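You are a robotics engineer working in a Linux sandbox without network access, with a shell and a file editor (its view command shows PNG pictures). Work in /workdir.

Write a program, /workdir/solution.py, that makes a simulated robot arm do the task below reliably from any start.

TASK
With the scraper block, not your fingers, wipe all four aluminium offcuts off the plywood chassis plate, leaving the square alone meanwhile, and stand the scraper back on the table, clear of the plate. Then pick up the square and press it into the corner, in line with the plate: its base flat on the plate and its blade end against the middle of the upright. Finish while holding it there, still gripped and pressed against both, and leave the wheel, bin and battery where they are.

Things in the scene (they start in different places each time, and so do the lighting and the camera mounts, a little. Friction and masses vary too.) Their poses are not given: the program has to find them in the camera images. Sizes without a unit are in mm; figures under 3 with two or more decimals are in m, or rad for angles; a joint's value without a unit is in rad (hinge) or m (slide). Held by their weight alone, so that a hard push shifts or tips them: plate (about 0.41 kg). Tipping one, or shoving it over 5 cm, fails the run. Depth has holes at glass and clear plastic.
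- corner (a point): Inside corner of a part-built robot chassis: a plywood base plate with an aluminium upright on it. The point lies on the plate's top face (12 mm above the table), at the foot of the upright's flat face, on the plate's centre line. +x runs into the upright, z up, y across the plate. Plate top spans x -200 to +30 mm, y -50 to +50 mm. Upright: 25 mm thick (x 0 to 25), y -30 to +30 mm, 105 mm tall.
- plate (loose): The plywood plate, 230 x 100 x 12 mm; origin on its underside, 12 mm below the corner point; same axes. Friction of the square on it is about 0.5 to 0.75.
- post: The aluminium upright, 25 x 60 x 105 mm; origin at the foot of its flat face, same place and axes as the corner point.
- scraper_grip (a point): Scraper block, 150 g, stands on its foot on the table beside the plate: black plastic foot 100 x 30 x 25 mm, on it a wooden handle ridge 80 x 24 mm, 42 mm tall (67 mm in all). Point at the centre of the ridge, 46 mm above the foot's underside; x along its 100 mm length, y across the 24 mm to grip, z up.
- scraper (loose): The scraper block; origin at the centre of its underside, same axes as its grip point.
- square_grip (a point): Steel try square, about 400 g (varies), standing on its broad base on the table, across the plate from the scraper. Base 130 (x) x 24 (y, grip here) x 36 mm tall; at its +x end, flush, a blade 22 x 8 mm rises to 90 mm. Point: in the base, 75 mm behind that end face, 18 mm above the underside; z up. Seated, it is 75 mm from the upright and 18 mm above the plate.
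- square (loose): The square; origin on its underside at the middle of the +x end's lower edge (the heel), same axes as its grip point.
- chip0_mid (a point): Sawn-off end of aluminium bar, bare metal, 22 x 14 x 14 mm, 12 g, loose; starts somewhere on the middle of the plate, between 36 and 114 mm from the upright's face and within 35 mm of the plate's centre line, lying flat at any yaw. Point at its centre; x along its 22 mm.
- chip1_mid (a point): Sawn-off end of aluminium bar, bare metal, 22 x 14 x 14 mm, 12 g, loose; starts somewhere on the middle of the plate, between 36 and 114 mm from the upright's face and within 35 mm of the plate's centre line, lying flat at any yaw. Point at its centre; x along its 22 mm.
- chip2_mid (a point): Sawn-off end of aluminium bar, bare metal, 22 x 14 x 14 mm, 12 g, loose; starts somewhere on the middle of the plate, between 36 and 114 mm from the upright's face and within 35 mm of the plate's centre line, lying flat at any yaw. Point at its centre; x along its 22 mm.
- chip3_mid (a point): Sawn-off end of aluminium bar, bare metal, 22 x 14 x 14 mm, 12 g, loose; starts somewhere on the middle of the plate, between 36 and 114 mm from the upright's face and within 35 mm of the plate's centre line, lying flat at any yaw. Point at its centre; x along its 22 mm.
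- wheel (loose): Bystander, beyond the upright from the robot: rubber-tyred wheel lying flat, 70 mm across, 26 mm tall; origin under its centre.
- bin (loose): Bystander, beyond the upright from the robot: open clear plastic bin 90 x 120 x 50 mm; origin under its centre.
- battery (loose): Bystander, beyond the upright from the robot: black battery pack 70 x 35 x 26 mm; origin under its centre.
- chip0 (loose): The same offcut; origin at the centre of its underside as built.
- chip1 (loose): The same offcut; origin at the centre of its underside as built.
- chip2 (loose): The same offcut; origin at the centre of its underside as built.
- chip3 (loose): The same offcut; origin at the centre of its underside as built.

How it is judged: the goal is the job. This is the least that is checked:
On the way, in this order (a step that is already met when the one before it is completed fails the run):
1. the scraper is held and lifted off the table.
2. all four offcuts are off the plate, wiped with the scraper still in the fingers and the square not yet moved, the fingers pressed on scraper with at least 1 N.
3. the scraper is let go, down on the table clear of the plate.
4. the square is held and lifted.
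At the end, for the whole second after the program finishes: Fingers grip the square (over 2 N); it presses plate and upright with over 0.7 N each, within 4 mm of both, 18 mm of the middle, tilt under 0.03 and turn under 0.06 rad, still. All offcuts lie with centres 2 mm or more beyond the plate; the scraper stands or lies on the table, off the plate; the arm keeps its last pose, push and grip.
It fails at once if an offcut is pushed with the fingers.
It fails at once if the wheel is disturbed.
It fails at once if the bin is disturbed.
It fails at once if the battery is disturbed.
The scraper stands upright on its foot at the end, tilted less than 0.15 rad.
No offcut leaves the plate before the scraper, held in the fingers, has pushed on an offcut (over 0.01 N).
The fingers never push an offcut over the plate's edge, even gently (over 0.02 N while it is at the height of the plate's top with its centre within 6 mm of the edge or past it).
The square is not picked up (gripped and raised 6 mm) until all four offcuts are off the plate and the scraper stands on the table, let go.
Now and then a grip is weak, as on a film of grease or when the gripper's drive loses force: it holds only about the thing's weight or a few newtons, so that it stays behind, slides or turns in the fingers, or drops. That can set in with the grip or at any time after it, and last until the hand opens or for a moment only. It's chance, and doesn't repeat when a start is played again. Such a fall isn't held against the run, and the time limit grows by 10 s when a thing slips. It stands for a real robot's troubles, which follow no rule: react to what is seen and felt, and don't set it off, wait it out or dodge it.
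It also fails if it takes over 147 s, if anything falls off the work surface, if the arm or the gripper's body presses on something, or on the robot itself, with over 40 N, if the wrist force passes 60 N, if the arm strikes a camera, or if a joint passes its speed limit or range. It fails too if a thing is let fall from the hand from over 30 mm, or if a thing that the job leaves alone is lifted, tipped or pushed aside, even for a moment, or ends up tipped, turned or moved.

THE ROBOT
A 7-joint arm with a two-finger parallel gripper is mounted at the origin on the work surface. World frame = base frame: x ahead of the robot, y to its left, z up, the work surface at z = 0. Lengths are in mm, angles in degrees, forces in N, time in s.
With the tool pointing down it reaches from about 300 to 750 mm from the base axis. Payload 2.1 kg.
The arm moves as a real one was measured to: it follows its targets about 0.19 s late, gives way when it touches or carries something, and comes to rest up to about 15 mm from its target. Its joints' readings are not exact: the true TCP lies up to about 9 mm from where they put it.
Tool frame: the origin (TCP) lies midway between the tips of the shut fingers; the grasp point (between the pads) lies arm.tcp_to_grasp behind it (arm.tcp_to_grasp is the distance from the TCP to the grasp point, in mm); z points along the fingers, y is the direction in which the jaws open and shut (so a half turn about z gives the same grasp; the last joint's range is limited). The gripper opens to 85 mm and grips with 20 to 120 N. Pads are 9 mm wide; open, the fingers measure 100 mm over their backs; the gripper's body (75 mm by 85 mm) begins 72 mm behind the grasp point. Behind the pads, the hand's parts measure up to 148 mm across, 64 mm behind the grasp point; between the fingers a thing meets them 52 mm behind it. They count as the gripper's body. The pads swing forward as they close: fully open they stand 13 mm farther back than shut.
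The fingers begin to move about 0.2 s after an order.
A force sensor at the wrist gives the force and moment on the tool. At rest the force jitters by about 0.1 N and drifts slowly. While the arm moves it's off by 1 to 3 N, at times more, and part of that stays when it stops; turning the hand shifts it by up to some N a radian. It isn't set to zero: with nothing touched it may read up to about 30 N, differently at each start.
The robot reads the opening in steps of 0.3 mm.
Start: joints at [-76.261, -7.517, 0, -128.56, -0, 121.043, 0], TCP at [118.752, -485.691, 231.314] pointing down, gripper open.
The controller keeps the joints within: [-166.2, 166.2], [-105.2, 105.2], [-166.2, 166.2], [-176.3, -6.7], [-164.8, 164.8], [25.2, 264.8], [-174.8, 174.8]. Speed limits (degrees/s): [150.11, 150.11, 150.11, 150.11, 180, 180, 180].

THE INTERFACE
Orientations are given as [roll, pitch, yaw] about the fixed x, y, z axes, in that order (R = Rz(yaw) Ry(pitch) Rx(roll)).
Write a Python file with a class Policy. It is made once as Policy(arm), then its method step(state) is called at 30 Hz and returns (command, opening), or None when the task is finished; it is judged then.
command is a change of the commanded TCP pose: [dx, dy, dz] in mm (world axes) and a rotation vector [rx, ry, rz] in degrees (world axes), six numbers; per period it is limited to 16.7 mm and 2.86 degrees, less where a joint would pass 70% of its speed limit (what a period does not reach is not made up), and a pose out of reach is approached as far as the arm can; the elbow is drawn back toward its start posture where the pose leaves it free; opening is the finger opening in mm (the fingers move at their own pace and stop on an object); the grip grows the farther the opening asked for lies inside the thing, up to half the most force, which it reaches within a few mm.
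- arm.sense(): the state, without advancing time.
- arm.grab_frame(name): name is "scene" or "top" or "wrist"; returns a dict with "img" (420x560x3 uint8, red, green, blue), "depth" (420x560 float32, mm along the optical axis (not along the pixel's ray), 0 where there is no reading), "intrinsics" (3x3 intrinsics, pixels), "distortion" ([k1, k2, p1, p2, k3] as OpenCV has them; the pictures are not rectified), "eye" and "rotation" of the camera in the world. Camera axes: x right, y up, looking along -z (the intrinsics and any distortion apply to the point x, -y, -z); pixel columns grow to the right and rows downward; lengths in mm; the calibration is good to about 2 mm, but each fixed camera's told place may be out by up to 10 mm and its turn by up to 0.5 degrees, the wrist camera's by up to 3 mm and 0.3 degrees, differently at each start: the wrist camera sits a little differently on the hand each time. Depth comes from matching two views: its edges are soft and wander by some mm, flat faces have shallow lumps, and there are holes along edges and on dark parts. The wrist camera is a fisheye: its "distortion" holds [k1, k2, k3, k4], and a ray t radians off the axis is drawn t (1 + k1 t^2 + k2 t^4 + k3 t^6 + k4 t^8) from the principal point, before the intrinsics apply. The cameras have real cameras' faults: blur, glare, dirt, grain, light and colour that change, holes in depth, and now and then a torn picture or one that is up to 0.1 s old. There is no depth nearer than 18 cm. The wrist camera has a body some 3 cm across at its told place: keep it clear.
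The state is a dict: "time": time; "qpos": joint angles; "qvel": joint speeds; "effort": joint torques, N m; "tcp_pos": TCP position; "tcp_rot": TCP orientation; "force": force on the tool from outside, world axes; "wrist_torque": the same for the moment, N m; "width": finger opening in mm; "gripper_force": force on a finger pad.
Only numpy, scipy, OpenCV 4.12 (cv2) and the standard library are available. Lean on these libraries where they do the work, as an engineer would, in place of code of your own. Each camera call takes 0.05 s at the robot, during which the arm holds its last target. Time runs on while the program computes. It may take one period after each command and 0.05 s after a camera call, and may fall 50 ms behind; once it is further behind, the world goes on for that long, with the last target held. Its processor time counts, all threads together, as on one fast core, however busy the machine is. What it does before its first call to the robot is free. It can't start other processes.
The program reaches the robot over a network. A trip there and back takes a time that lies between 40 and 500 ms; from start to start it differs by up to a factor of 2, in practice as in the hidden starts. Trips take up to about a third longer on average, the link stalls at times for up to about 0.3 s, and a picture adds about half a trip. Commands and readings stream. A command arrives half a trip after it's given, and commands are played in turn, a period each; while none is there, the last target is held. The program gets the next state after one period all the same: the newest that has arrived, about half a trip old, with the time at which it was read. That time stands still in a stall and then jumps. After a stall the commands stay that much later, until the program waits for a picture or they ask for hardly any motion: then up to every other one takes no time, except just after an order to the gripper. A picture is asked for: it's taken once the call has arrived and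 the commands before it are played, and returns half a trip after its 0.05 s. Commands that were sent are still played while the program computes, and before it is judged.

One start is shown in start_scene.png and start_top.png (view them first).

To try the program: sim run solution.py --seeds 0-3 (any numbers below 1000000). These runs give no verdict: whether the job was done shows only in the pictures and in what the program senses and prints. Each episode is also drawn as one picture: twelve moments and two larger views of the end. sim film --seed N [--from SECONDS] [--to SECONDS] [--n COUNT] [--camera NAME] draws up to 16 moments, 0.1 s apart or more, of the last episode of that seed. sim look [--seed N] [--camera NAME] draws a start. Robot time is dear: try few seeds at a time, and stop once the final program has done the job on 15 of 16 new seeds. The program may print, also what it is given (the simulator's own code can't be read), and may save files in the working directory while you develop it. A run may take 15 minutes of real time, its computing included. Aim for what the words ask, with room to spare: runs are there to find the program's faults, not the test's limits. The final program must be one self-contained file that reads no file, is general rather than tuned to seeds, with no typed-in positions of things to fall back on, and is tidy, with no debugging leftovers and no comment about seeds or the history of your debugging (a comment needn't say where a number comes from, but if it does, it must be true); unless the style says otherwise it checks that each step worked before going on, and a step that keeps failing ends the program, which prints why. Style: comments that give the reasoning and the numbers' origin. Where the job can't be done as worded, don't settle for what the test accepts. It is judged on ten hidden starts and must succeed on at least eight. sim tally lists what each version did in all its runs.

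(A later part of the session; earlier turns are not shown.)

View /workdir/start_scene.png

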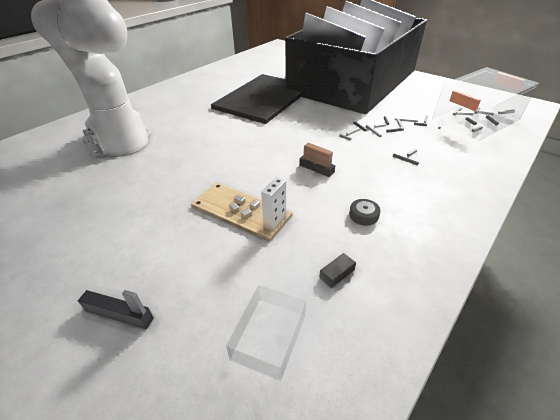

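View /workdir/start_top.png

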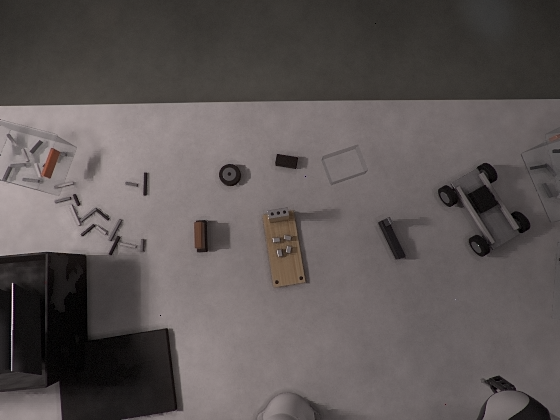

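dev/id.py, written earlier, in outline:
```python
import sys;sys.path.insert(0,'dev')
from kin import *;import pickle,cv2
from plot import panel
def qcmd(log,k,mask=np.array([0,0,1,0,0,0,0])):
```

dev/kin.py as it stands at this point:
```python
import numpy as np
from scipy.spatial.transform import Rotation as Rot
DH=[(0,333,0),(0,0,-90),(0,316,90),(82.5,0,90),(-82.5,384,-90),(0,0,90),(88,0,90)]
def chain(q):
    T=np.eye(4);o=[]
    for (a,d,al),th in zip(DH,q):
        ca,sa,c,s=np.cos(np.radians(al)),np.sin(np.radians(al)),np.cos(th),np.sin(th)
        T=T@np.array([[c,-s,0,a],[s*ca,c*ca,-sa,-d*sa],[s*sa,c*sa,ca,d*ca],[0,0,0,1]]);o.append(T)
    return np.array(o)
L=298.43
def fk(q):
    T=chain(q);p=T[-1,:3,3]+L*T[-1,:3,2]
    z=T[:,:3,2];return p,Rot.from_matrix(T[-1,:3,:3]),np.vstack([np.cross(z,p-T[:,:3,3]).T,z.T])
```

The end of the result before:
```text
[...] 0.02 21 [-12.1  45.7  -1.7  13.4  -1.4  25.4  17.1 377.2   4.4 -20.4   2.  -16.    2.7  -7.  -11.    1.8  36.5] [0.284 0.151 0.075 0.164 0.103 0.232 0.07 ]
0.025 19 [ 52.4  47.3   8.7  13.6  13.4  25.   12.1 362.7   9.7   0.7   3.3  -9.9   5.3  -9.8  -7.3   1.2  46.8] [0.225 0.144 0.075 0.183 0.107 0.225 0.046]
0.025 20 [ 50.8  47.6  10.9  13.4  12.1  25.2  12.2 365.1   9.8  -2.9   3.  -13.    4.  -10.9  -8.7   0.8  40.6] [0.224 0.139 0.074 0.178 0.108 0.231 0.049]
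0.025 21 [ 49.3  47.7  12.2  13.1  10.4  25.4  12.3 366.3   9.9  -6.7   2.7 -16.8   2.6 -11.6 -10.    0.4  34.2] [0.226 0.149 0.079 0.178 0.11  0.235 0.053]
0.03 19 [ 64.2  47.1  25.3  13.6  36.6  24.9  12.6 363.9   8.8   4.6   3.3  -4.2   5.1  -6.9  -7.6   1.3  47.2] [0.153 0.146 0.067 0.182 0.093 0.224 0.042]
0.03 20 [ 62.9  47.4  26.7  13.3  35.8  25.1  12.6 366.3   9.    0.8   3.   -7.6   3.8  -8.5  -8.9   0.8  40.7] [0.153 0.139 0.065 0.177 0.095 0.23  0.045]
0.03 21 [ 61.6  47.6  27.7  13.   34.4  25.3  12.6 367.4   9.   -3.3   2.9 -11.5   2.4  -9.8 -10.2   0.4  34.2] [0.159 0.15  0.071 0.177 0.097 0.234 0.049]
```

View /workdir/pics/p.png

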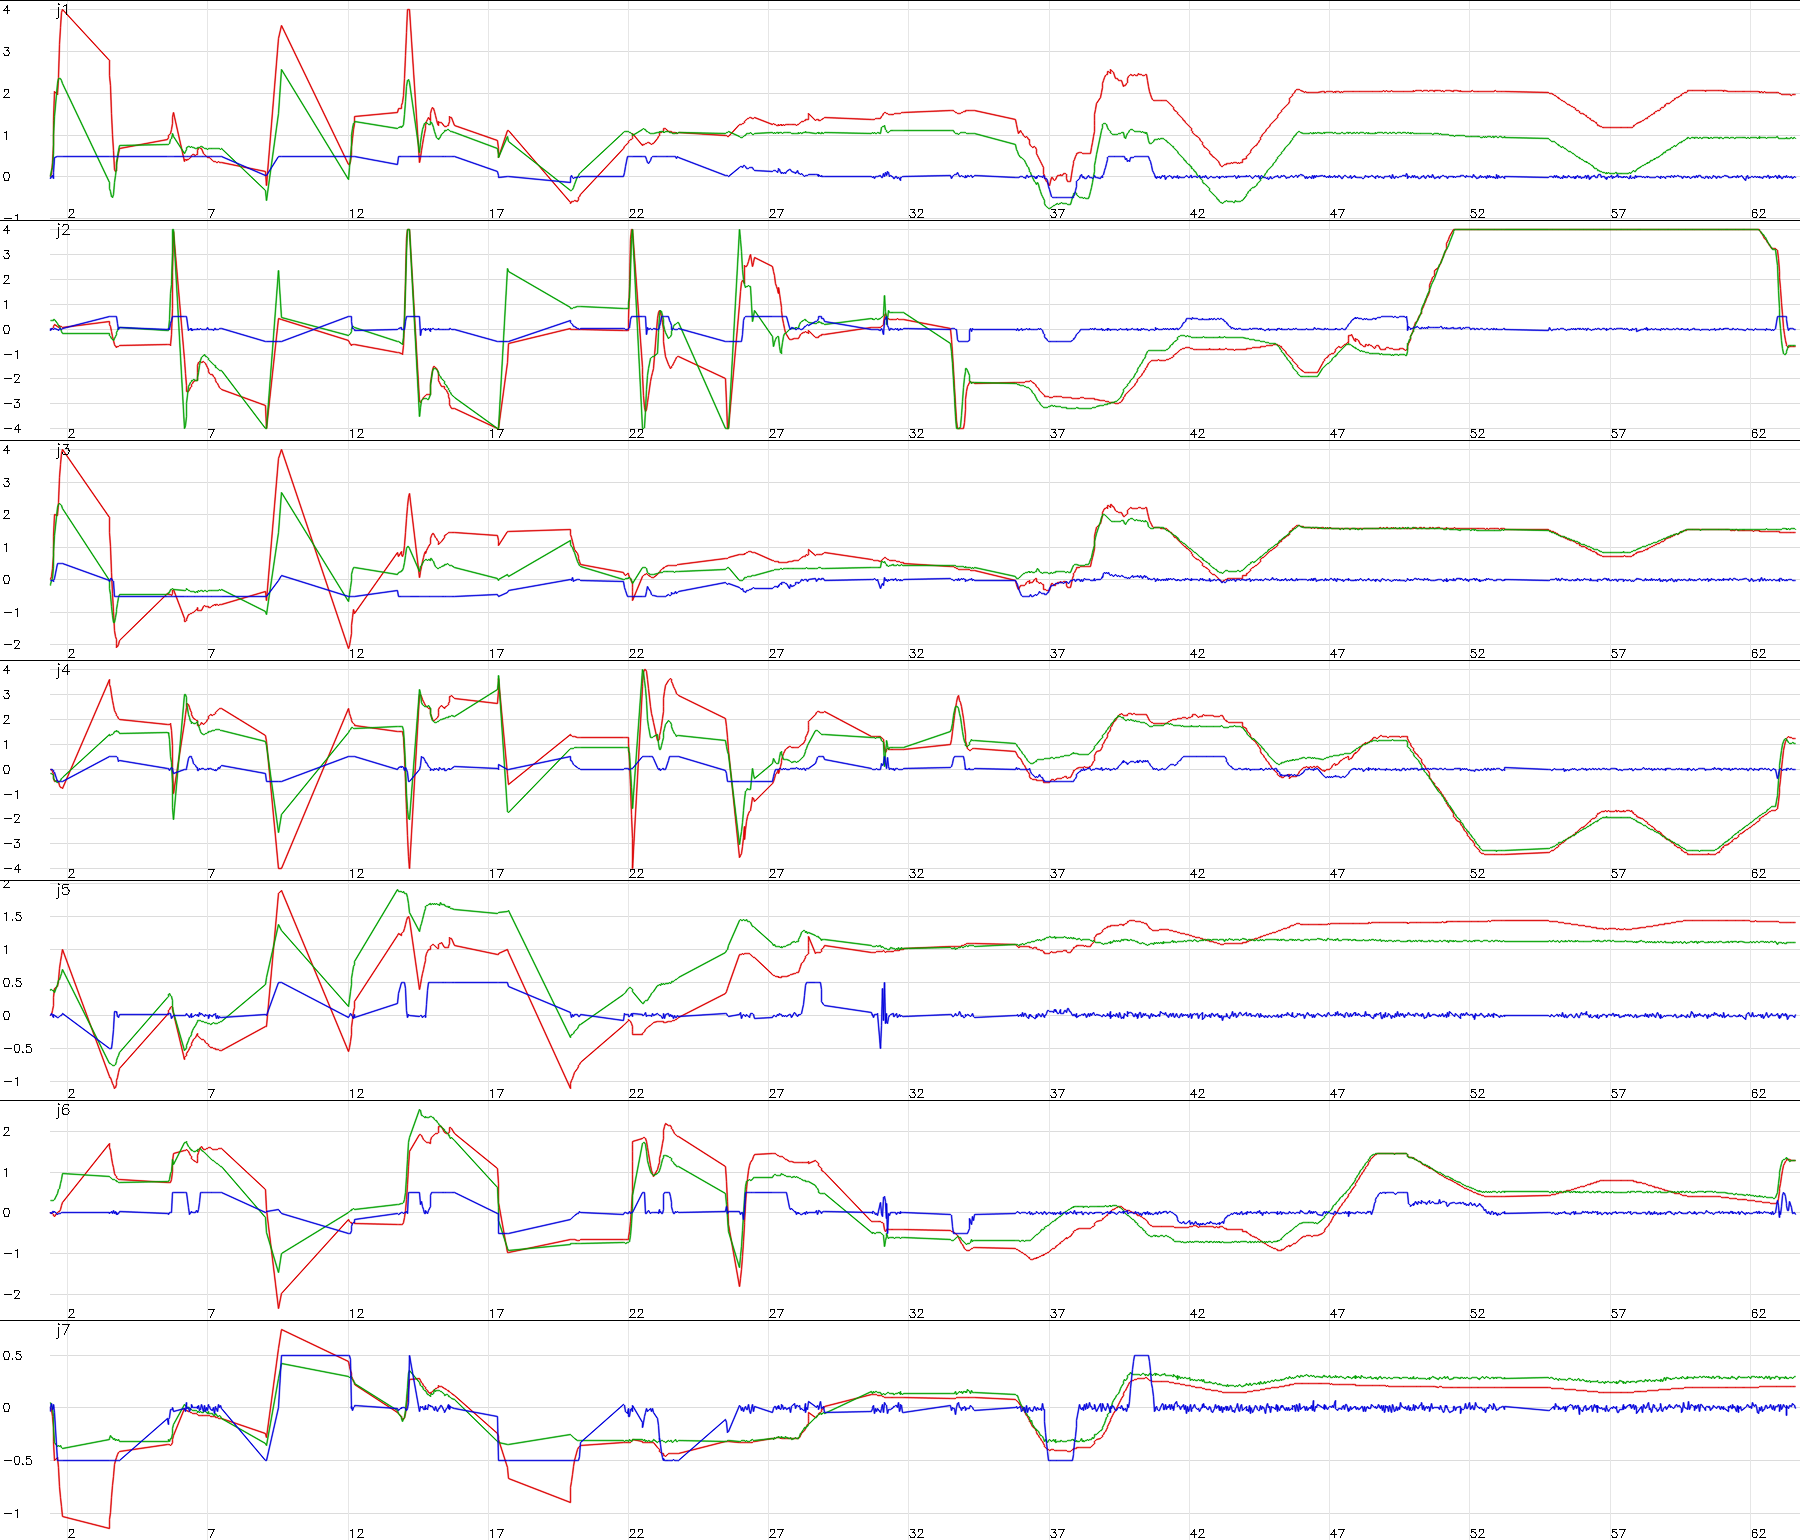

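```bash
cd /workdir/dev; cat > id3.py <<'E'
from id import *
import kin
log,fr=pickle.load(open('data/e1_0.pkl','rb'))
t=np.array([l['time'] for l in log]);q=np.array([l['qpos'] for l in log]);ef=np.array([l['effort'] for l in log]);qd=np.radians([l['qvel'] for l in log])
G=np.array([greg(np.radians(x)) for x in q])
Qs={k:qcmd(log,k) for k in(.025,.028,.03,.033)}
for L in(107,200,298.43):
  kin.L=L;Js=np.array([fk(np.radians(x))[2] for x in q]);Js[:,:3]/=1000
  for k,Q in Qs.items():
    for d in(20,):
      idx=np.array([i for i in range(d,len(t)) if t[i]-t[i-d]<d/30+.08 and abs(qd[i]).max()<.05 and t[i]>20])
      A=[];b=[]
      for i in idx:
        e=np.radians(Q[i-d]-q[i]);J=Js[i]
        A.append(np.c_[np.diag(e),J[:3].T@J[:3]@e,J[3:].T@J[3:]@e,-np.diag(qd[i]),-J[:3].T@J[:3]@qd[i],G[i],np.eye(7)]);b.append(ef[i])
      A=np.vstack(A);b=np.hstack(b);c=np.linalg.lstsq(A,b,rcond=1e-7)[0];print(L,k,d,c[:17].round(1),(A@c-b).reshape(-1,7).std(0))
E
python3 id3.py
```

```text
107 0.025 20 [ 28.5  30.7  56.9  23.8  11.1  25.4  10.6 394.8  16.1  -9.5   5.5   0.3   5.1 -14.1   2.2   2.3  42.4] [0.162 0.193 0.098 0.101 0.081 0.025 0.025]
107 0.028 20 [ 43.5  31.1  66.3  23.7  20.3  25.3  11.3 393.8  14.8   0.9   6.5   5.8   5.2 -11.4   1.9   2.5  39.1] [0.119 0.193 0.082 0.101 0.068 0.025 0.023]
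107 0.03 20 [ 41.8  31.   69.1  23.6  25.3  25.3  12.2 394.6  13.6   4.    6.7   8.7   5.3  -9.5   1.9   2.7  37.7] [0.109 0.193 0.08  0.1   0.059 0.025 0.023]
107 0.033 20 [ 35.5  30.8  70.5  23.6  30.   25.3  13.  395.8  12.6   4.9   6.7  10.8   5.4  -7.4   1.9   3.   37. ] [0.112 0.193 0.085 0.1   0.053 0.025 0.024]
200 0.025 20 [ 29.5  38.2  53.9  18.2  16.1  25.4  10.1 381.   15.5 -18.1   2.7  -3.3   4.9 -16.   -2.4   0.9  46.7] [0.214 0.2   0.102 0.147 0.104 0.122 0.038]
200 0.028 20 [ 53.4  38.6  63.3  18.1  28.8  25.4  10.7 380.1  14.3  -4.2   3.8   2.6   5.2 -13.   -2.7   1.2  43. ] [0.15  0.2   0.086 0.145 0.09  0.122 0.036]
200 0.03 20 [ 53.6  38.5  65.9  18.1  36.3  25.4  12.  381.3  12.7   0.7   4.2   6.    5.5 -10.5  -2.8   1.4  41. ] [0.127 0.2   0.082 0.141 0.079 0.121 0.036]
200 0.033 20 [ 47.4  38.2  66.7  18.1  43.3  25.4  13.3 383.1  11.2   3.    4.2   8.8   5.7  -7.7  -2.8   1.8  39.8] [0.118 0.201 0.085 0.138 0.071 0.12  0.037]
298.43 0.025 20 [ 31.6  47.4  51.4  12.8  18.7  25.1  10.4 358.1  13.7 -26.4   1.4  -8.2   3.9 -18.1  -7.2  -0.7  48.7] [0.271 0.219 0.107 0.238 0.128 0.231 0.06 ]
298.43 0.028 20 [ 64.1  47.7  60.7  12.8  33.9  25.1  11.1 357.6  12.4  -9.1   2.4  -2.    4.4 -14.9  -7.5  -0.3  45.1] [0.189 0.218 0.09  0.236 0.115 0.231 0.058]
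298.43 0.03 20 [ 66.1  47.5  63.   12.7  43.2  25.1  12.8 359.6  10.3  -2.6   2.7   2.    4.8 -12.   -7.6   0.   43. ] [0.154 0.219 0.085 0.23  0.103 0.23  0.058]
298.43 0.033 20 [ 59.9  47.1  63.1  12.7  51.6  25.2  14.7 362.    8.2   1.    2.6   5.3   5.2  -8.6  -7.7   0.6  41.6] [0.134 0.22  0.088 0.224 0.095 0.23  0.06 ]
```

```bash
cd /workdir/dev; cat > id4.py <<'E'
from id import *
import kin
log,fr=pickle.load(open('data/e1_0.pkl','rb'))
t=np.array([l['time'] for l in log]);q=np.array([l['qpos'] for l in log]);ef=np.array([l['effort'] for l in log]);qd=np.radians([l['qvel'] for l in log]);F=np.array([l['force'] for l in log])
Q=qcmd(log,.029);d=21
Jt=np.array([fk(np.radians(x))[2] for x in q])[:,:3]/1000
kin.L=107;Js=np.array([fk(np.radians(x))[2] for x in q]);Js[:,:3]/=1000
Kq=np.diag([40,30,50,25,35,25,10.]);Kx=np.diag([400,400,400,15,15,15.])
idx=np.array([i for i in range(d,len(t)) if t[i]-t[i-d]<d/30+.08 and abs(qd[i]).max()<.15])
F0=F[t>30][:10].mean(0)
S=np.array([(Kq+Js[i].T@Kx@Js[i])@np.radians(Q[i-d]-q[i])+(t[i]>30)*Jt[i].T@(F[i]-F0) for i in idx])
for j in range(7):
    print(j+1,[np.percentile(S[m,j],[20,50,80]).round(2) for m in((qd[idx,j]>.006)&(qd[idx,j]<.05),(qd[idx,j]<-.006)&(qd[idx,j]>-.05)) if m.any()])
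cv2.imwrite('pics/p.png',np.vstack([panel(t[idx],np.c_[S[:,j],np.clip(qd[idx,j]*50,-.5,.5)].clip(-2.5,2.5),f'j{j+1}') for j in range(7)]))
E
python3 id4.py
```

View /workdir/pics/p.png

```text
1 [array([1.45, 1.54, 1.7 ]), array([-0.74, -0.67, -0.42])]
2 [array([0.28, 0.44, 0.63]), array([-2.48, -2.35, -2.17])]
3 [array([1.15, 1.25, 1.55]), array([-1.25, -0.68, -0.31])]
4 [array([1.29, 1.45, 1.64]), array([-0.48, -0.35, -0.18])]
5 [array([0.86, 1.24, 1.31]), array([-0.88, -0.84, -0.8 ])]
6 [array([0.58, 0.81, 0.94]), array([-0.76, -0.72, -0.64])]
7 [array([0.26, 0.27, 0.27]), array([-0.46, -0.41, -0.4 ])]
```

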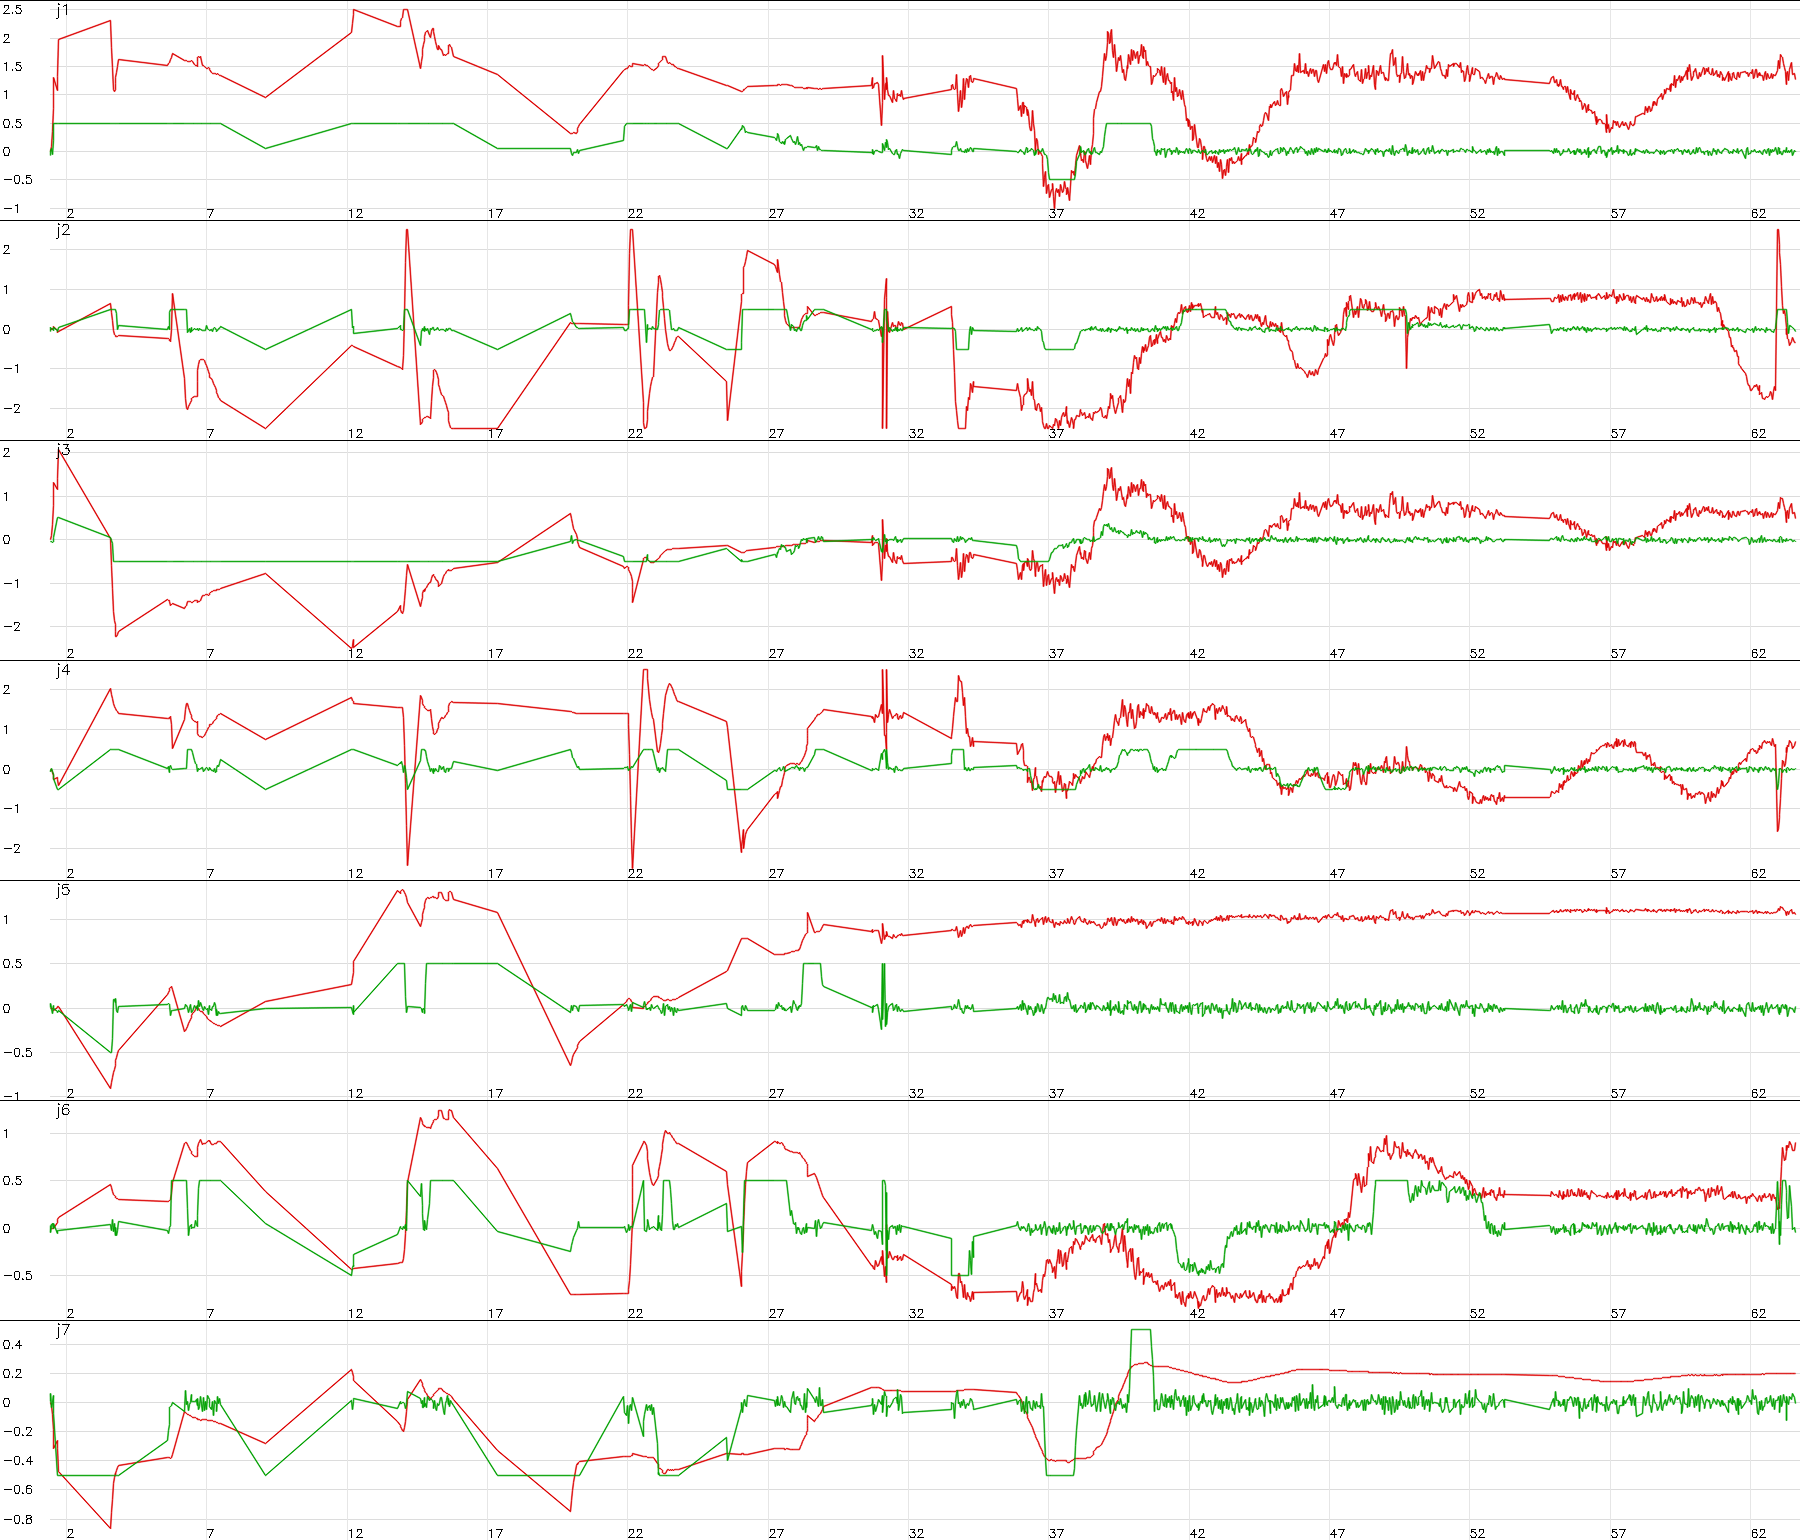

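```bash
cd /workdir; cat > solution.py <<'E'
"""Wipe the offcuts off the chassis plate with the scraper, then press the square into the corner.

Units are mm, N, s and rad. All poses are in the frame that the joint readings give. The wrist
camera's told pose comes from the same readings, so what it sees close to the hand can be reached
although that frame is some mm and about a degree off the true one.
"""
from collections import deque
from dataclasses import dataclass

import cv2
import numpy as np
from scipy import ndimage
from scipy.optimize import least_squares
from scipy.spatial.transform import Rotation

RATE = 30
X, Y, Z = np.eye(3)
POINT_DOWN = Rotation.from_rotvec(np.pi * X)


class Failure(Exception):
    """The job cannot go on."""


class Setback(Exception):
    """A step with a thing in the hand went wrong: put the thing down and start the step afresh."""


@dataclass(frozen=True)
class Pose:
    p: np.ndarray
    r: Rotation

    def __mul__(self, other):
        return Pose(self.p + self.r.apply(other.p), self.r * other.r)

    def inv(self):
        return Pose(-self.r.inv().apply(self.p), self.r.inv())

    def apply(self, points):
        return self.p + self.r.apply(points)

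    def shifted(self, twist):
        """Moved by [translation, rotation vector] in world axes."""
        return Pose(self.p + twist[:3], Rotation.from_rotvec(twist[3:]) * self.r)

    def minus(self, other):
        """The twist that takes `other` here."""
        return np.r_[self.p - other.p, (self.r * other.r.inv()).as_rotvec()]


def at(x=0.0, y=0.0, z=0.0, yaw=0.0):
    return Pose(np.array([x, y, z], float), Rotation.from_rotvec(yaw * Z))


@dataclass(frozen=True)
class Thing:
    name: str
    boxes: tuple        # (x from, x to, half width, height of the top), lowest first
    face: int           # which box's top face fixes the pose
    grip: Pose = None   # the TCP in the thing's frame while it is held
    weight: float = 0.0

    @property
    def middle(self):
        return (self.boxes[0][0] + self.boxes[0][1]) / 2

    @property
    def sole(self):
        x0, x1, half, _ = self.boxes[0]
        return np.array([[x, y, 0.0] for x in (x0, x1) for y in (-half, half)])


# Sizes and weights are the task's; each origin is on the underside. The fingertips stay 8 mm above
# the scraper's foot, out of the offcuts' reach. The square is held at its centre of mass (61 mm
# behind the heel, from its two boxes) so that it does not turn in the narrow pads.
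PLATE = Thing("plate", ((-200, 30, 50, 12), (0, 25, 30, 117)), 0)
SCRAPER = Thing("scraper", ((-50, 50, 15, 25), (-40, 40, 12, 67)), 1, Pose(33 * Z, POINT_DOWN), 1.5)
SQUARE = Thing("square", ((-130, 0, 12, 36), (-22, 0, 4, 90)), 0, Pose(7 * Z - 61 * X, POINT_DOWN), 3.9)
PLATE_TOP, PLATE_HALF, PLATE_END = 12.0, 50.0, -200.0
GRIP_WIDTH = 24.0


# ---------------------------------------------------------------------------------------- seeing

def camera_pose(frame):
    return Pose(np.asarray(frame["eye"], float), Rotation.from_euler("xyz", frame["rotation"], degrees=True))


def point_cloud(frame):
    """World points of all pixels that have a depth."""
    rows, cols = np.nonzero(frame["depth"])
    distortion = np.asarray(frame["distortion"], float)
    undistort = cv2.fisheye.undistortPoints if len(distortion) == 4 else cv2.undistortPoints
    rays = undistort(np.c_[cols, rows][:, None].astype(float), frame["intrinsics"], distortion)[:, 0]
    local = np.c_[rays[:, 0], -rays[:, 1], -np.ones(len(rays))] * frame["depth"][rows, cols, None]
    return camera_pose(frame).apply(local)


def fit_plane(points, level, bands):
    """Frame of the near-level plane at about z = level, fitted to ever narrower bands of points."""
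    terms = np.c_[points[:, :2], np.ones(len(points))]
    plane = np.array([0.0, 0.0, level])
    for band in bands:
        near = np.abs(terms @ plane - points[:, 2]) < band
        plane = np.linalg.lstsq(terms[near], points[near, 2], rcond=None)[0]
    return Pose(plane[2] * Z, Rotation.align_vectors([-plane[0], -plane[1], 1.0], Z)[0])


def table_cloud(frame):
    """The table's frame as this picture shows it, and the points within the arm's reach in it."""
    points = point_cloud(frame)
    points = points[(np.hypot(points[:, 0], points[:, 1]) < 850) & (points[:, 0] > 150) & (points[:, 2] > -40)]
    table = fit_plane(points[::7], np.median(points[:, 2]), (15, 8, 5, 3))
    return table, table.inv().apply(points)


def height_map(points, cell):
    """Highest point in each cell (-inf where there is none) and the position of cell (0, 0)."""
    origin = points[:, :2].min(0) - 3 * cell
    cells = np.round((points[:, :2] - origin) / cell).astype(int)
    heights = np.full(cells.max(0) + 4, -np.inf, np.float32)
    np.maximum.at(heights, tuple(cells.T), points[:, 2].astype(np.float32))
    return heights, origin


def find_roughly(frame):
    """Poses of the plate, scraper and square to about a centimetre, from the top camera.

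    Shapes are matched, not colours, because glare washes colours out. Heights are squashed so that
    the thin plate counts as much as its tall upright. Each thing is taken to point away from the
    robot; the closer look settles that.
    """
    def squash(heights, blur):
        return cv2.GaussianBlur(np.tanh(heights / 40).astype(np.float32), (0, 0), blur)

    cell = 4.0
    heights, origin = height_map(table_cloud(frame)[1], cell)
    nearest = ndimage.distance_transform_edt(np.isinf(heights), return_distances=False, return_indices=True)
    seen = squash(heights[tuple(nearest)], 0.8)
    found = {}
    for thing in (PLATE, SCRAPER, SQUARE):
        x0, x1, half, _ = thing.boxes[0]
        reach = int((np.hypot((x1 - x0) / 2, half) + 25) / cell)
        grid = np.mgrid[-reach:reach + 1, -reach:reach + 1] * cell
        matches = []
        for yaw in np.radians(np.arange(-90, 90, 5)):
            x = grid[0] * np.cos(yaw) + grid[1] * np.sin(yaw) + thing.middle
            y = grid[1] * np.cos(yaw) - grid[0] * np.sin(yaw)
            model = np.zeros(x.shape)
            for a, b, w, top in thing.boxes:
                model[(x > a - 2) & (x < b + 2) & (np.abs(y) < w + 2)] = top
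            model = squash(model, 1.2)
            # A rim of bare table belongs to the pattern, which keeps it off the clutter.
            rim = ((x > x0 - 25) & (x < x1 + 25) & (np.abs(y) < half + 25)).astype(np.float32)
            misfit, _, (col, row), _ = cv2.minMaxLoc(cv2.matchTemplate(seen, model, cv2.TM_SQDIFF, mask=rim))
            centre = origin + (np.array([row, col]) + reach) * cell
            matches.append((misfit / np.sum(model ** 2), at(*centre, yaw=yaw) * at(-thing.middle)))
        misfit, pose = min(matches, key=lambda match: match[0])
        if misfit < 0.35:
            found[thing.name] = pose
    return found


def fit_rectangle(outline, length, width, start):
    """(x, y, yaw) of the rectangle that follows the outline, and the share of it that fits."""
    def distance(v):
        local = np.abs((outline - v[:2]) @ Rotation.from_rotvec(v[2] * Z).as_matrix()[:2, :2])
        # Soft depth edges shrink a face evenly on all sides; v[3] takes that up.
        return np.max(local - [length / 2, width / 2], axis=1) + v[3]

    fit = least_squares(distance, np.r_[start, 0.0], loss="cauchy", x_scale=[1, 1, 0.02, 1], max_nfev=30)
    return fit.x[:3], np.mean(np.abs(fit.fun) < 2.5) * (abs(fit.x[3]) < 3.5)


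def find_closely(thing, points, expected):
    """The thing's pose in the table's frame from the outline of its top face, or None.

    Only a thing standing the right way up has that face at that height.
    """
    x0, x1, half, top = thing.boxes[thing.face]
    points = points[np.linalg.norm(points[:, :2] - expected.apply(thing.middle * X)[:2], axis=1) < 170]
    # A thing that has slipped from the hand may stand on the plate, or with one end on it.
    ceiling = top + 4 if thing is PLATE else top + PLATE_TOP + 5
    band = points[(points[:, 2] > top - 4) & (points[:, 2] < ceiling)]
    if len(band) < 200:
        return None
    cell = 1.5
    heights, origin = height_map(band, cell)
    # Opening the mask removes side faces, which are mere lines from above.
    mask = ndimage.binary_opening(ndimage.binary_closing(np.isfinite(heights)), np.ones((3, 3)))
    labels, count = ndimage.label(mask)
    if count == 0:
        return None
    areas = np.bincount(labels.ravel())[1:] * cell ** 2
    blob = labels == 1 + np.argmin(np.abs(np.log(areas / ((x1 - x0) * 2 * half))))
    face = band[blob[tuple(np.round((band[:, :2] - origin) / cell).astype(int).T)]]
    plane = fit_plane(face, np.median(face[:, 2]), (10, 4, 2, 1.5))

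    contour = max(cv2.findContours(blob.astype(np.uint8), cv2.RETR_EXTERNAL, cv2.CHAIN_APPROX_NONE)[0], key=len)
    outline = (origin + contour[:, 0, ::-1] * cell).astype(np.float32)
    centre, sides, angle = cv2.minAreaRect(outline)
    starts = [np.r_[centre, np.radians(angle + 90 * (sides[0] < sides[1]))],
              np.r_[expected.apply((x0 + x1) / 2 * X)[:2], expected.r.as_euler("xyz")[2]]]
    (x, y, yaw), share = max((fit_rectangle(outline, x1 - x0, 2 * half, s) for s in starts), key=lambda f: f[1])
    if share < 0.5:
        return None

    # The scraper has no front: take the end away from the robot. The others have a tall part there.
    heading = np.array([np.cos(yaw), np.sin(yaw)])
    if thing is SCRAPER:
        front = heading @ [x, y]
    else:
        along, across = ((points[points[:, 2] > top + 30, :2] - [x, y]) @ np.c_[heading, [-heading[1], heading[0]]]).T
        along = along[(np.abs(along) < (x1 - x0) / 2 + 10) & (np.abs(across) < half)]
        if len(along) < 20:
            return None
        front = np.median(along)
    normal = plane.r.apply(Z)
    z = plane.p[2] - normal[:2] @ [x, y] / normal[2]
    pose = at(x, y, z, yaw + np.pi * (front < 0))
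    # Lumps in the depth feign a slope of a degree or so; more than 2 degrees lengthwise is real.
    pitch = np.arcsin(normal @ pose.r.apply(X))
    if abs(pitch) > np.radians(2):
        pose = pose * Pose(np.zeros(3), Rotation.from_rotvec(pitch * Y))
    return pose * at(-(x0 + x1) / 2, 0, -top)


def upright_offset(points):
    """Where along x the upright's face really is, given points in the plate's frame."""
    x, y, z = points.T
    face = (np.abs(x) < 8) & (np.abs(y) < 22) & (z > 35) & (z < 100)
    return np.median(x[face]) if face.sum() > 30 else 0.0


def find_offcuts(points):
    """Centres (x, y) of the offcuts on the plate, given points in the plate's frame.

    Those on the plate reach 26 mm above the table and those beside it 14 mm, so 19 mm parts them.
    """
    x, y, z = points.T
    raised = points[(x > PLATE_END - 10) & (x < -7) & (np.abs(y) < PLATE_HALF + 20) & (z > 19)]
    if len(raised) == 0:
        return np.empty((0, 2))
    cell = 2.0
    heights, origin = height_map(raised, cell)
    labels, count = ndimage.label(ndimage.binary_opening(np.isfinite(heights)))
    centres = []
    for label in range(1, count + 1):
        cells = np.argwhere(labels == label)
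        centre = origin + cells.mean(0) * cell
        # Specks are noise, and anything taller than two stacked offcuts is the scraper or the square.
        if len(cells) * cell ** 2 > 50 and heights[labels == label].max() < 44 and abs(centre[1]) < PLATE_HALF + 3:
            centres.append(centre)
    return np.reshape(centres, (-1, 2))


# ---------------------------------------------------------------------------------------- moving

# The arm's links as modified Denavit-Hartenberg rows (a, d, alpha) in m and degrees, and the
# distances from the last joint to the flange and the TCP. They reproduce the reported TCP pose.
LINKS = ((0, 0.333, 0), (0, 0, -90), (0, 0.316, 90), (0.0825, 0, 90), (-0.0825, 0.384, -90), (0, 0, 90), (0.088, 0, 90))
FLANGE, TOOL = 0.107, 0.29843
# Fitted to logged joint torques: springs in the joints and at the flange (SI units), each joint's
# dry friction (N m), and the share of the elbow's swing that the controller takes back per period.
JOINT_SPRINGS = np.diag([40.0, 30, 50, 25, 35, 25, 10])
FLANGE_SPRINGS = np.diag([400.0, 400, 400, 15, 15, 15])
FRICTION = np.array([1.0, 1.35, 0.9, 0.9, 0.9, 0.75, 0.33])
ELBOW_PULL = 0.03
TO_SI = np.array([1e-3, 1e-3, 1e-3, 1, 1, 1])
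# Weighs a twist's turn against its shift: 1 degree counts as about 3.5 mm.
LEVER = np.array([1, 1, 1, 200, 200, 200])


def kinematics(q):
    """TCP pose (mm) and the Jacobians (SI) at the TCP and at the flange."""
    frame, frames = np.eye(4), []
    for (a, d, alpha), angle in zip(LINKS, q):
        ca, sa, c, s = np.cos(np.radians(alpha)), np.sin(np.radians(alpha)), np.cos(angle), np.sin(angle)
        frame = frame @ [[c, -s, 0, a], [s * ca, c * ca, -sa, -d * sa], [s * sa, c * sa, ca, d * ca], [0, 0, 0, 1]]
        frames.append(frame)
    axes, origins = np.array(frames)[:, :3, 2], np.array(frames)[:, :3, 3]
    tcp, flange = (origins[-1] + length * axes[-1] for length in (TOOL, FLANGE))
    jacobians = [np.vstack([np.cross(axes, point - origins).T, axes.T]) for point in (tcp, flange)]
    return Pose(1000 * tcp, Rotation.from_matrix(frame[:3, :3])), *jacobians


class Servo:
    """Makes the soft, sticky arm follow `goal` to about a millimetre.

    Left alone, each joint stops short where its spring no longer beats its friction. So the command
    leads the goal by the stretch that friction and load call for, and a trim learnt from the
    readings removes the rest.
    """
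    DELAY = 20  # periods from a command to the reading that shows it: a network trip and 0.19 s

    def __init__(self, state):
        self.read(state)
        self.goal = self.sent = self.pose
        self.q = np.radians(state["qpos"])
        self.direction = np.zeros(7)
        self.trim = np.zeros(6)
        self.load = self.felt_load = 0.0
        self.opening = 85.0
        self.history = deque([(self.goal, self.trim)] * 36, maxlen=36)

    def read(self, state):
        self.state = state
        self.pose = Pose(np.array(state["tcp_pos"], float), Rotation.from_euler("xyz", state["tcp_rot"], degrees=True))

    def catch_up(self):
        """Waiting for a picture lets all commands play out."""
        self.history.extend([self.history[-1]] * self.history.maxlen)

    def command(self, trimmed):
        """The next command. `trimmed` selects the parts of the error that the trim may act on."""
        # The delay varies, so the reading is compared with the nearest recent goal, and not at all
        # in fast moves, where the lag swamps the error.
        recent = [goal for goal, _ in list(self.history)[:-10:2]]
        if np.linalg.norm(recent[0].minus(recent[-1]) * LEVER) < 70:
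            nearest = min(recent, key=lambda goal: np.linalg.norm(goal.p - self.pose.p))
            under_way = self.trim - self.history[-self.DELAY][1]
            change = 0.06 * (trimmed @ (nearest.minus(self.pose) - under_way))
            self.trim = np.clip((self.trim + change) * LEVER, -15, 15) / LEVER
        self.history.append((self.goal, self.trim))
        wanted = self.goal.shifted(self.trim)

        pose, jacobian, at_flange = kinematics(self.q)
        inverse = np.linalg.pinv(jacobian)
        swing = (np.eye(7) - inverse @ jacobian)[:, 2] * self.q[2]
        dq = inverse @ (wanted.minus(pose) * TO_SI) - ELBOW_PULL * swing
        self.q = self.q + dq
        # A joint's friction is taken to reverse over 2 mrad, and 85 % of it is offset: more would hunt.
        self.direction = np.clip(self.direction + np.clip(dq / 0.001, -0.5, 0.5), -1, 1)
        self.felt_load += np.clip(self.load - self.felt_load, -0.3, 0.3)
        torque = 0.85 * FRICTION * self.direction + jacobian[2] * self.felt_load
        stretch = np.linalg.solve(JOINT_SPRINGS + at_flange.T @ FLANGE_SPRINGS @ at_flange, torque)

        step = wanted.shifted(jacobian @ stretch / TO_SI).minus(self.sent)
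        # Stay inside the interface's 16.7 mm and 2.86 degrees, or `sent` would lose track.
        step /= max(1, np.linalg.norm(step[:3]) / 16, np.linalg.norm(step[3:]) / np.radians(2.7))
        self.sent = self.sent.shifted(step)
        return np.r_[step[:3], np.degrees(step[3:])], self.opening


# ---------------------------------------------------------------------------------------- the job

ALL_AXES, NO_AXES = np.eye(6), np.zeros((6, 6))
VIEW_HEIGHT = 160.0  # TCP above the table on the way and for pictures; the upright reaches 117
WIPE_GAP = 4.5       # scraper above the plate: clear of it, yet below the offcuts' centres (7 mm)
CARRY_HEIGHT = 18.0  # a held thing's underside above the table: over the plate, but no real fall
PRESS_DOWN, PRESS_IN = 2.0, 3.0
TRIES = 4


def axes_except(*directions):
    """Selects all errors but the shifts along these directions, where contact rules."""
    selection = np.eye(6)
    for direction in directions:
        selection[:3, :3] -= np.outer(direction, direction)
    return selection


class Policy:
    """Each step of the job is a generator that yields one command per period."""

    def __init__(self, arm):
        self.arm = arm
        self.servo = None
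        self.forces = deque(maxlen=12)
        self.poses = {}      # where each thing was last seen or put
        self.table = None    # the table's frame in the last close picture
        self.held = None
        self.in_hand = None  # the TCP in the held thing's frame
        self.empty_z = 0.0   # vertical force reading of the empty hand
        self.job = self.run()

    def step(self, state):
        if self.servo is None:
            self.servo = Servo(state)
        self.servo.read(state)
        self.forces.append(state["force"])
        try:
            return next(self.job, None)
        except Failure as failure:
            print(f"Stopped at {state['time']:.0f} s: {failure}")
            return None

    def run(self):
        self.find_things()
        yield from self.clear_plate()
        yield from self.fit_square()
        print(f"Done at {self.servo.state['time']:.0f} s.")

    # -- motion and touch

    def force(self, periods=12):
        return np.mean(list(self.forces)[-periods:], axis=0)

    def tick(self, watch=None, trimmed=ALL_AXES):
        """One period, with a check that a held thing is still between the pads."""
        yield self.servo.command(trimmed)
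        if self.held:
            self.check_fingers()
        if watch:
            watch()

    def pause(self, seconds, watch=None, trimmed=ALL_AXES):
        for _ in range(round(seconds * RATE)):
            yield from self.tick(watch, trimmed)

    def move(self, target, speed, watch=None, trimmed=ALL_AXES):
        """A straight move of the goal at `speed`, with 0.5 s to gather it and to lose it."""
        start = self.servo.goal
        twist = target.minus(start)
        cruise = max(np.linalg.norm(twist[:3]), np.linalg.norm(twist[3:]) * 300) / speed
        profile = np.convolve(np.ones(int(cruise * RATE) + 1), np.hanning(17)[1:-1])
        for share in np.cumsum(profile) / profile.sum():
            self.servo.goal = start.shifted(share * twist)
            yield from self.tick(watch, trimmed)

    def settle(self, tolerance, watch=None):
        """Wait until the hand is at the goal; after 3 s, three times the tolerance will do."""
        yield from self.pause(0.6, watch)
        for period in range(5 * RATE):
            error = self.servo.goal.minus(self.servo.pose) * LEVER
            if np.abs(error).max() < tolerance * (1 if period < 3 * RATE else 3):
                return
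            yield from self.tick(watch)
        raise (Setback if self.held else Failure)(f"the hand stays {np.abs(error).max():.0f} mm off its goal")

    def carry(self, pose, speed, watch=None):
        yield from self.move(pose * self.in_hand, speed, watch)

    def held_pose(self):
        return self.servo.pose * self.in_hand.inv()

    def clearance(self, surface):
        """Height of the held thing's lowest corner above a frame's xy plane."""
        return (surface.inv() * self.held_pose()).apply(self.held.sole)[:, 2].min()

    # -- looking

    def find_things(self):
        for _ in range(TRIES):
            self.poses.update(find_roughly(self.arm.grab_frame("top")))
            missing = [thing.name for thing in (PLATE, SCRAPER, SQUARE) if thing.name not in self.poses]
            if not missing:
                return
        raise Failure(f"the top camera does not show the {' or the '.join(missing)}")

    def picture(self):
        frame = self.arm.grab_frame("wrist")
        self.servo.catch_up()
        return frame

    def look_at(self, thing):
        """Measure the thing's pose from above. Returns the picture's points in the thing's frame."""
        expected = self.poses[thing.name]
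        # The camera sits 70 mm behind the fingers, which hide what lies ahead of them.
        centre = expected.apply(thing.middle * X)
        heading = expected.r.apply(X)
        heading *= np.sign(heading @ centre)
        view = at(*centre[:2], VIEW_HEIGHT, np.arctan2(heading[1], heading[0])) * Pose(30 * X, POINT_DOWN)
        if self.servo.goal.p[2] < VIEW_HEIGHT - 20:
            yield from self.move(Pose(np.r_[self.servo.goal.p[:2], VIEW_HEIGHT], self.servo.goal.r), 250)
        yield from self.move(view, 350)
        for _ in range(TRIES):
            # A picture may be 0.1 s old, so the arm has to be at rest.
            yield from self.pause(0.6)
            table, points = table_cloud(self.picture())
            pose = find_closely(thing, points, table.inv() * expected)
            if pose is not None:
                if thing is PLATE:
                    pose = pose * at(upright_offset(pose.inv().apply(points)))
                self.table, self.poses[thing.name] = table, table * pose
                return pose.inv().apply(points)
        raise Failure(f"the {thing.name} is not to be seen standing where it should be")

    # -- gripping

    def check_fingers(self):
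        state = self.servo.state
        if state["width"] < GRIP_WIDTH - 6:
            raise Setback(f"the {self.held.name} is not between the fingers")
        if state["gripper_force"] < 15:
            raise Setback(f"the grip on the {self.held.name} has lost its force")

    def check_weight(self):
        if self.empty_z - self.force()[2] < 0.4 * self.held.weight:
            raise Setback(f"the hand no longer bears the {self.held.name}")

    def pick(self, thing):
        """Grip the thing where it was just seen and lift it to carrying height."""
        pose = self.poses[thing.name]
        self.servo.opening = 60.0
        yield from self.move(pose * at(z=70) * thing.grip, 200)
        yield from self.move(pose * thing.grip, 80)
        yield from self.settle(1.2)
        self.empty_z = self.force()[2]
        self.in_hand = pose.inv() * self.servo.pose
        # The last millimetres are closed gently, so that a pad that arrives first slides the thing.
        for self.servo.opening in np.r_[np.linspace(40, 18, 16), 0.0]:
            yield from self.tick(trimmed=NO_AXES)
        yield from self.pause(0.9, trimmed=NO_AXES)
        self.picture()
        self.held = thing
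        self.servo.load = thing.weight
        yield from self.carry(pose * at(z=CARRY_HEIGHT), 50)
        yield from self.pause(0.9)
        self.check_weight()
        self.servo.load = float(np.clip(self.empty_z - self.force(6)[2], 0.7 * thing.weight, 1.3 * thing.weight))

    def touch_down(self, surface):
        """Lower the held thing until the surface bears on it. Returns its clearance as reckoned."""
        up = surface.r.apply(Z)
        free_z = self.force()[2]
        while self.force(4)[2] - free_z < 1.0:
            if (surface.inv() * self.servo.goal * self.in_hand.inv()).p[2] < -10:
                raise Setback(f"the {self.held.name} meets nothing on the way down")
            self.servo.goal = self.servo.goal.shifted(np.r_[-up * 4 / RATE, 0, 0, 0])
            yield from self.tick(trimmed=axes_except(up))
        return self.clearance(surface)

    def let_go(self):
        """Open the hand, note where the thing should be, and draw the fingers off upward."""
        self.poses[self.held.name] = self.held_pose()
        self.held = None
        self.servo.load = 0.0
        yield from self.pause(0.4, trimmed=NO_AXES)
        for self.servo.opening in np.r_[np.linspace(GRIP_WIDTH - 4, 40, 12), 70.0]:
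            yield from self.tick(trimmed=NO_AXES)
        yield from self.pause(0.5, trimmed=NO_AXES)
        yield from self.move(self.servo.goal.shifted(np.r_[70 * Z, 0, 0, 0]), 150, trimmed=NO_AXES)
        self.servo.opening = 85.0

    # -- wiping

    def clear_plate(self):
        side = np.sign((self.poses["plate"].inv() * self.poses["scraper"]).p[1])
        offcuts = find_offcuts((yield from self.look_at(PLATE)))
        print(offcuts)
        yield from self.look_at(SCRAPER)
        home, table = self.poses["scraper"], self.table
        yield from self.pick(SCRAPER)
        yield from self.wipe(offcuts, side)
        yield from self.carry(home * at(z=CARRY_HEIGHT), 150)
        yield from self.carry(home * at(z=3), 40)
        yield from self.settle(2)
        self.picture()
        print('clear', (yield from self.touch_down(home)))
        yield from self.let_go()
        yield from self.look_at(SCRAPER)
        offcuts = find_offcuts((yield from self.look_at(PLATE)))
        print(offcuts)

    def wipe(self, offcuts, side):
        lane = min((offcuts[:, 0].min() + offcuts[:, 0].max()) / 2, -62)
        plate = self.poses["plate"]

        def across(y):
            return plate * at(lane, side * y, PLATE_TOP + WIPE_GAP)

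        yield from self.carry(across(78), 120)
        yield from self.settle(1.5)
        self.picture()
        yield from self.carry(across(-48), 35)
        yield from self.pause(0.3)
        yield from self.carry(across(78), 80)

    # -- seating the square

    def fit_square(self):
        yield from self.look_at(SQUARE)
        yield from self.pick(SQUARE)
        plate = self.poses["plate"]
        yield from self.carry(plate * at(PLATE_END - 15, 0, CARRY_HEIGHT), 150)
        yield from self.pause(0.4)
        self.picture()
        yield from self.carry(plate * at(PLATE_END + 15, 0, CARRY_HEIGHT), 35)
        yield from self.carry(plate * at(-20, 0, CARRY_HEIGHT), 80)
        yield from self.carry(plate * at(-6, 0, PLATE_TOP + 3), 25)
        yield from self.settle(1.0)
        self.picture()
        yield from self.pause(0.5)
        yield from self.seat(plate * at(z=PLATE_TOP))

    def seat(self, corner):
        free = self.force()
        forward, up = corner.r.apply(X), corner.r.apply(Z)
        print('clear', (yield from self.touch_down(corner)))
        axes = np.array([forward, -up])
        wanted = np.array([PRESS_IN, PRESS_DOWN])
        for period in range(12 * RATE):
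            push = axes @ (free - self.force(5))
            self.servo.goal = self.servo.goal.shifted(np.r_[(wanted - push) @ axes * 0.9 / RATE, 0, 0, 0])
            yield from self.tick(trimmed=axes_except(forward, up))
        e = corner.inv() * self.held_pose()
        print(push, e.p, e.r.as_rotvec(degrees=True))
        self.picture()
        for period in range(10 * RATE):
            wanted[0] += 0.4 / RATE
            push = axes @ (free - self.force(5))
            self.servo.goal = self.servo.goal.shifted(np.r_[(wanted - push) @ axes * 0.9 / RATE, 0, 0, 0])
            yield from self.tick(trimmed=axes_except(forward, up))
E
cat > dev/tail.py <<'E'


import pickle, os, sys
_Base = Policy
class _Arm:
    def __init__(s, arm, frames): s.a, s.f = arm, frames
    def grab_frame(s, n):
        f = s.a.grab_frame(n); s.f.append((s.owner._tag(), n, f, s.a.sense())); return f
    def __getattr__(s, k): return getattr(s.a, k)
class Policy(_Base):
    def __init__(s, arm):
        s._log, s._frames = [], []
        a = _Arm(arm, s._frames); a.owner = s
        super().__init__(a)
    def _tag(s):
        n = []; f = sys._getframe()
        while f:
            if f.f_code.co_name in dir(_Base): n.append(f.f_code.co_name)
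            f = f.f_back
        return '/'.join(n[::-1][2:])
    def _save(s):
        i = len([f for f in os.listdir('/workdir/data') if f.startswith('r_')])
        pickle.dump((s._log, s._frames), open(f'/workdir/data/r_{i}.pkl', 'wb')); print('log', i)
    def step(s, st):
        try: r = super().step(st)
        except BaseException:
            s._save(); raise
        if r is None or st['time'] > 165: s._save(); return None
        n = []; g = s.job
        while g is not None and hasattr(g, 'gi_code'): n.append(g.gi_code.co_name); g = g.gi_yieldfrom
        v = s.servo; E = lambda p: p.r.as_euler('xyz', degrees=True)
        s._log.append(dict(st, cp=v.sent.p, cr=E(v.sent), gp=v.goal.p, gr=E(v.goal), trim=v.trim, dirn=v.direction, op=v.opening, tag='/'.join([k for k in n[2:] if k != 'tick'][:2])))
        return r
E
cat > dev/go.sh <<'E'
#!/bin/bash
cd /workdir; cat solution.py dev/tail.py > dev/logged.py; sim run dev/logged.py --seeds $1
E
chmod +x dev/go.sh
python3 - <<'E'
import pickle,time,numpy as np
from solution import *
np.set_printoptions(precision=2,suppress=True)
log,fr=pickle.load(open('data/e1_0.pkl','rb'))
t=time.process_time();P=find_roughly(fr[0][2]);print(time.process_time()-t)
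for k,p in P.items():print(k,p.p,p.r.as_euler('xyz',degrees=True))
for tag,n,f,st in fr[1:7]:
    th={'square':SQUARE,'scraper':SCRAPER}.get(tag.strip('2'),SCRAPER)
    t=time.process_time();table,pts=table_cloud(f);p=find_closely(th,pts,table.inv()*P[th.name]);print(tag,time.process_time()-t,p and (p.p,p.r.as_euler('xyz',degrees=True)))
s=Servo(log[0]);t=time.process_time()
for i in range(100):s.command(ALL_AXES)
print((time.process_time()-t)/100)
E
```

```text
0.866339964
plate [661.8 -30.4   0. ] [  0.   0. -20.]
scraper [541.93 286.67   0.  ] [ 0.  0. 25.]
square [ 526.68 -323.66    0.  ] [0. 0. 5.]
square 0.13504157299999986 (array([ 523.04, -332.22,   -0.16]), array([0.  , 0.  , 6.84]))
square2 0.14333117999999967 (array([ 523.19, -330.41,   -0.1 ]), array([0.  , 0.  , 6.92]))
plate 0.1268478759999998 (array([543.66, 277.07,  -0.24]), array([ 0.  ,  0.  , 23.73]))
plate2 0.14503835200000026 None
scraper 0.1428776690000002 (array([545.45, 278.2 ,  -0.16]), array([ 0.  ,  0.  , 24.07]))
scraper2 0.128057176 (array([545.55, 279.89,  -0.22]), array([ 0. ,  0. , 23.3]))
0.0015654688999999999
```

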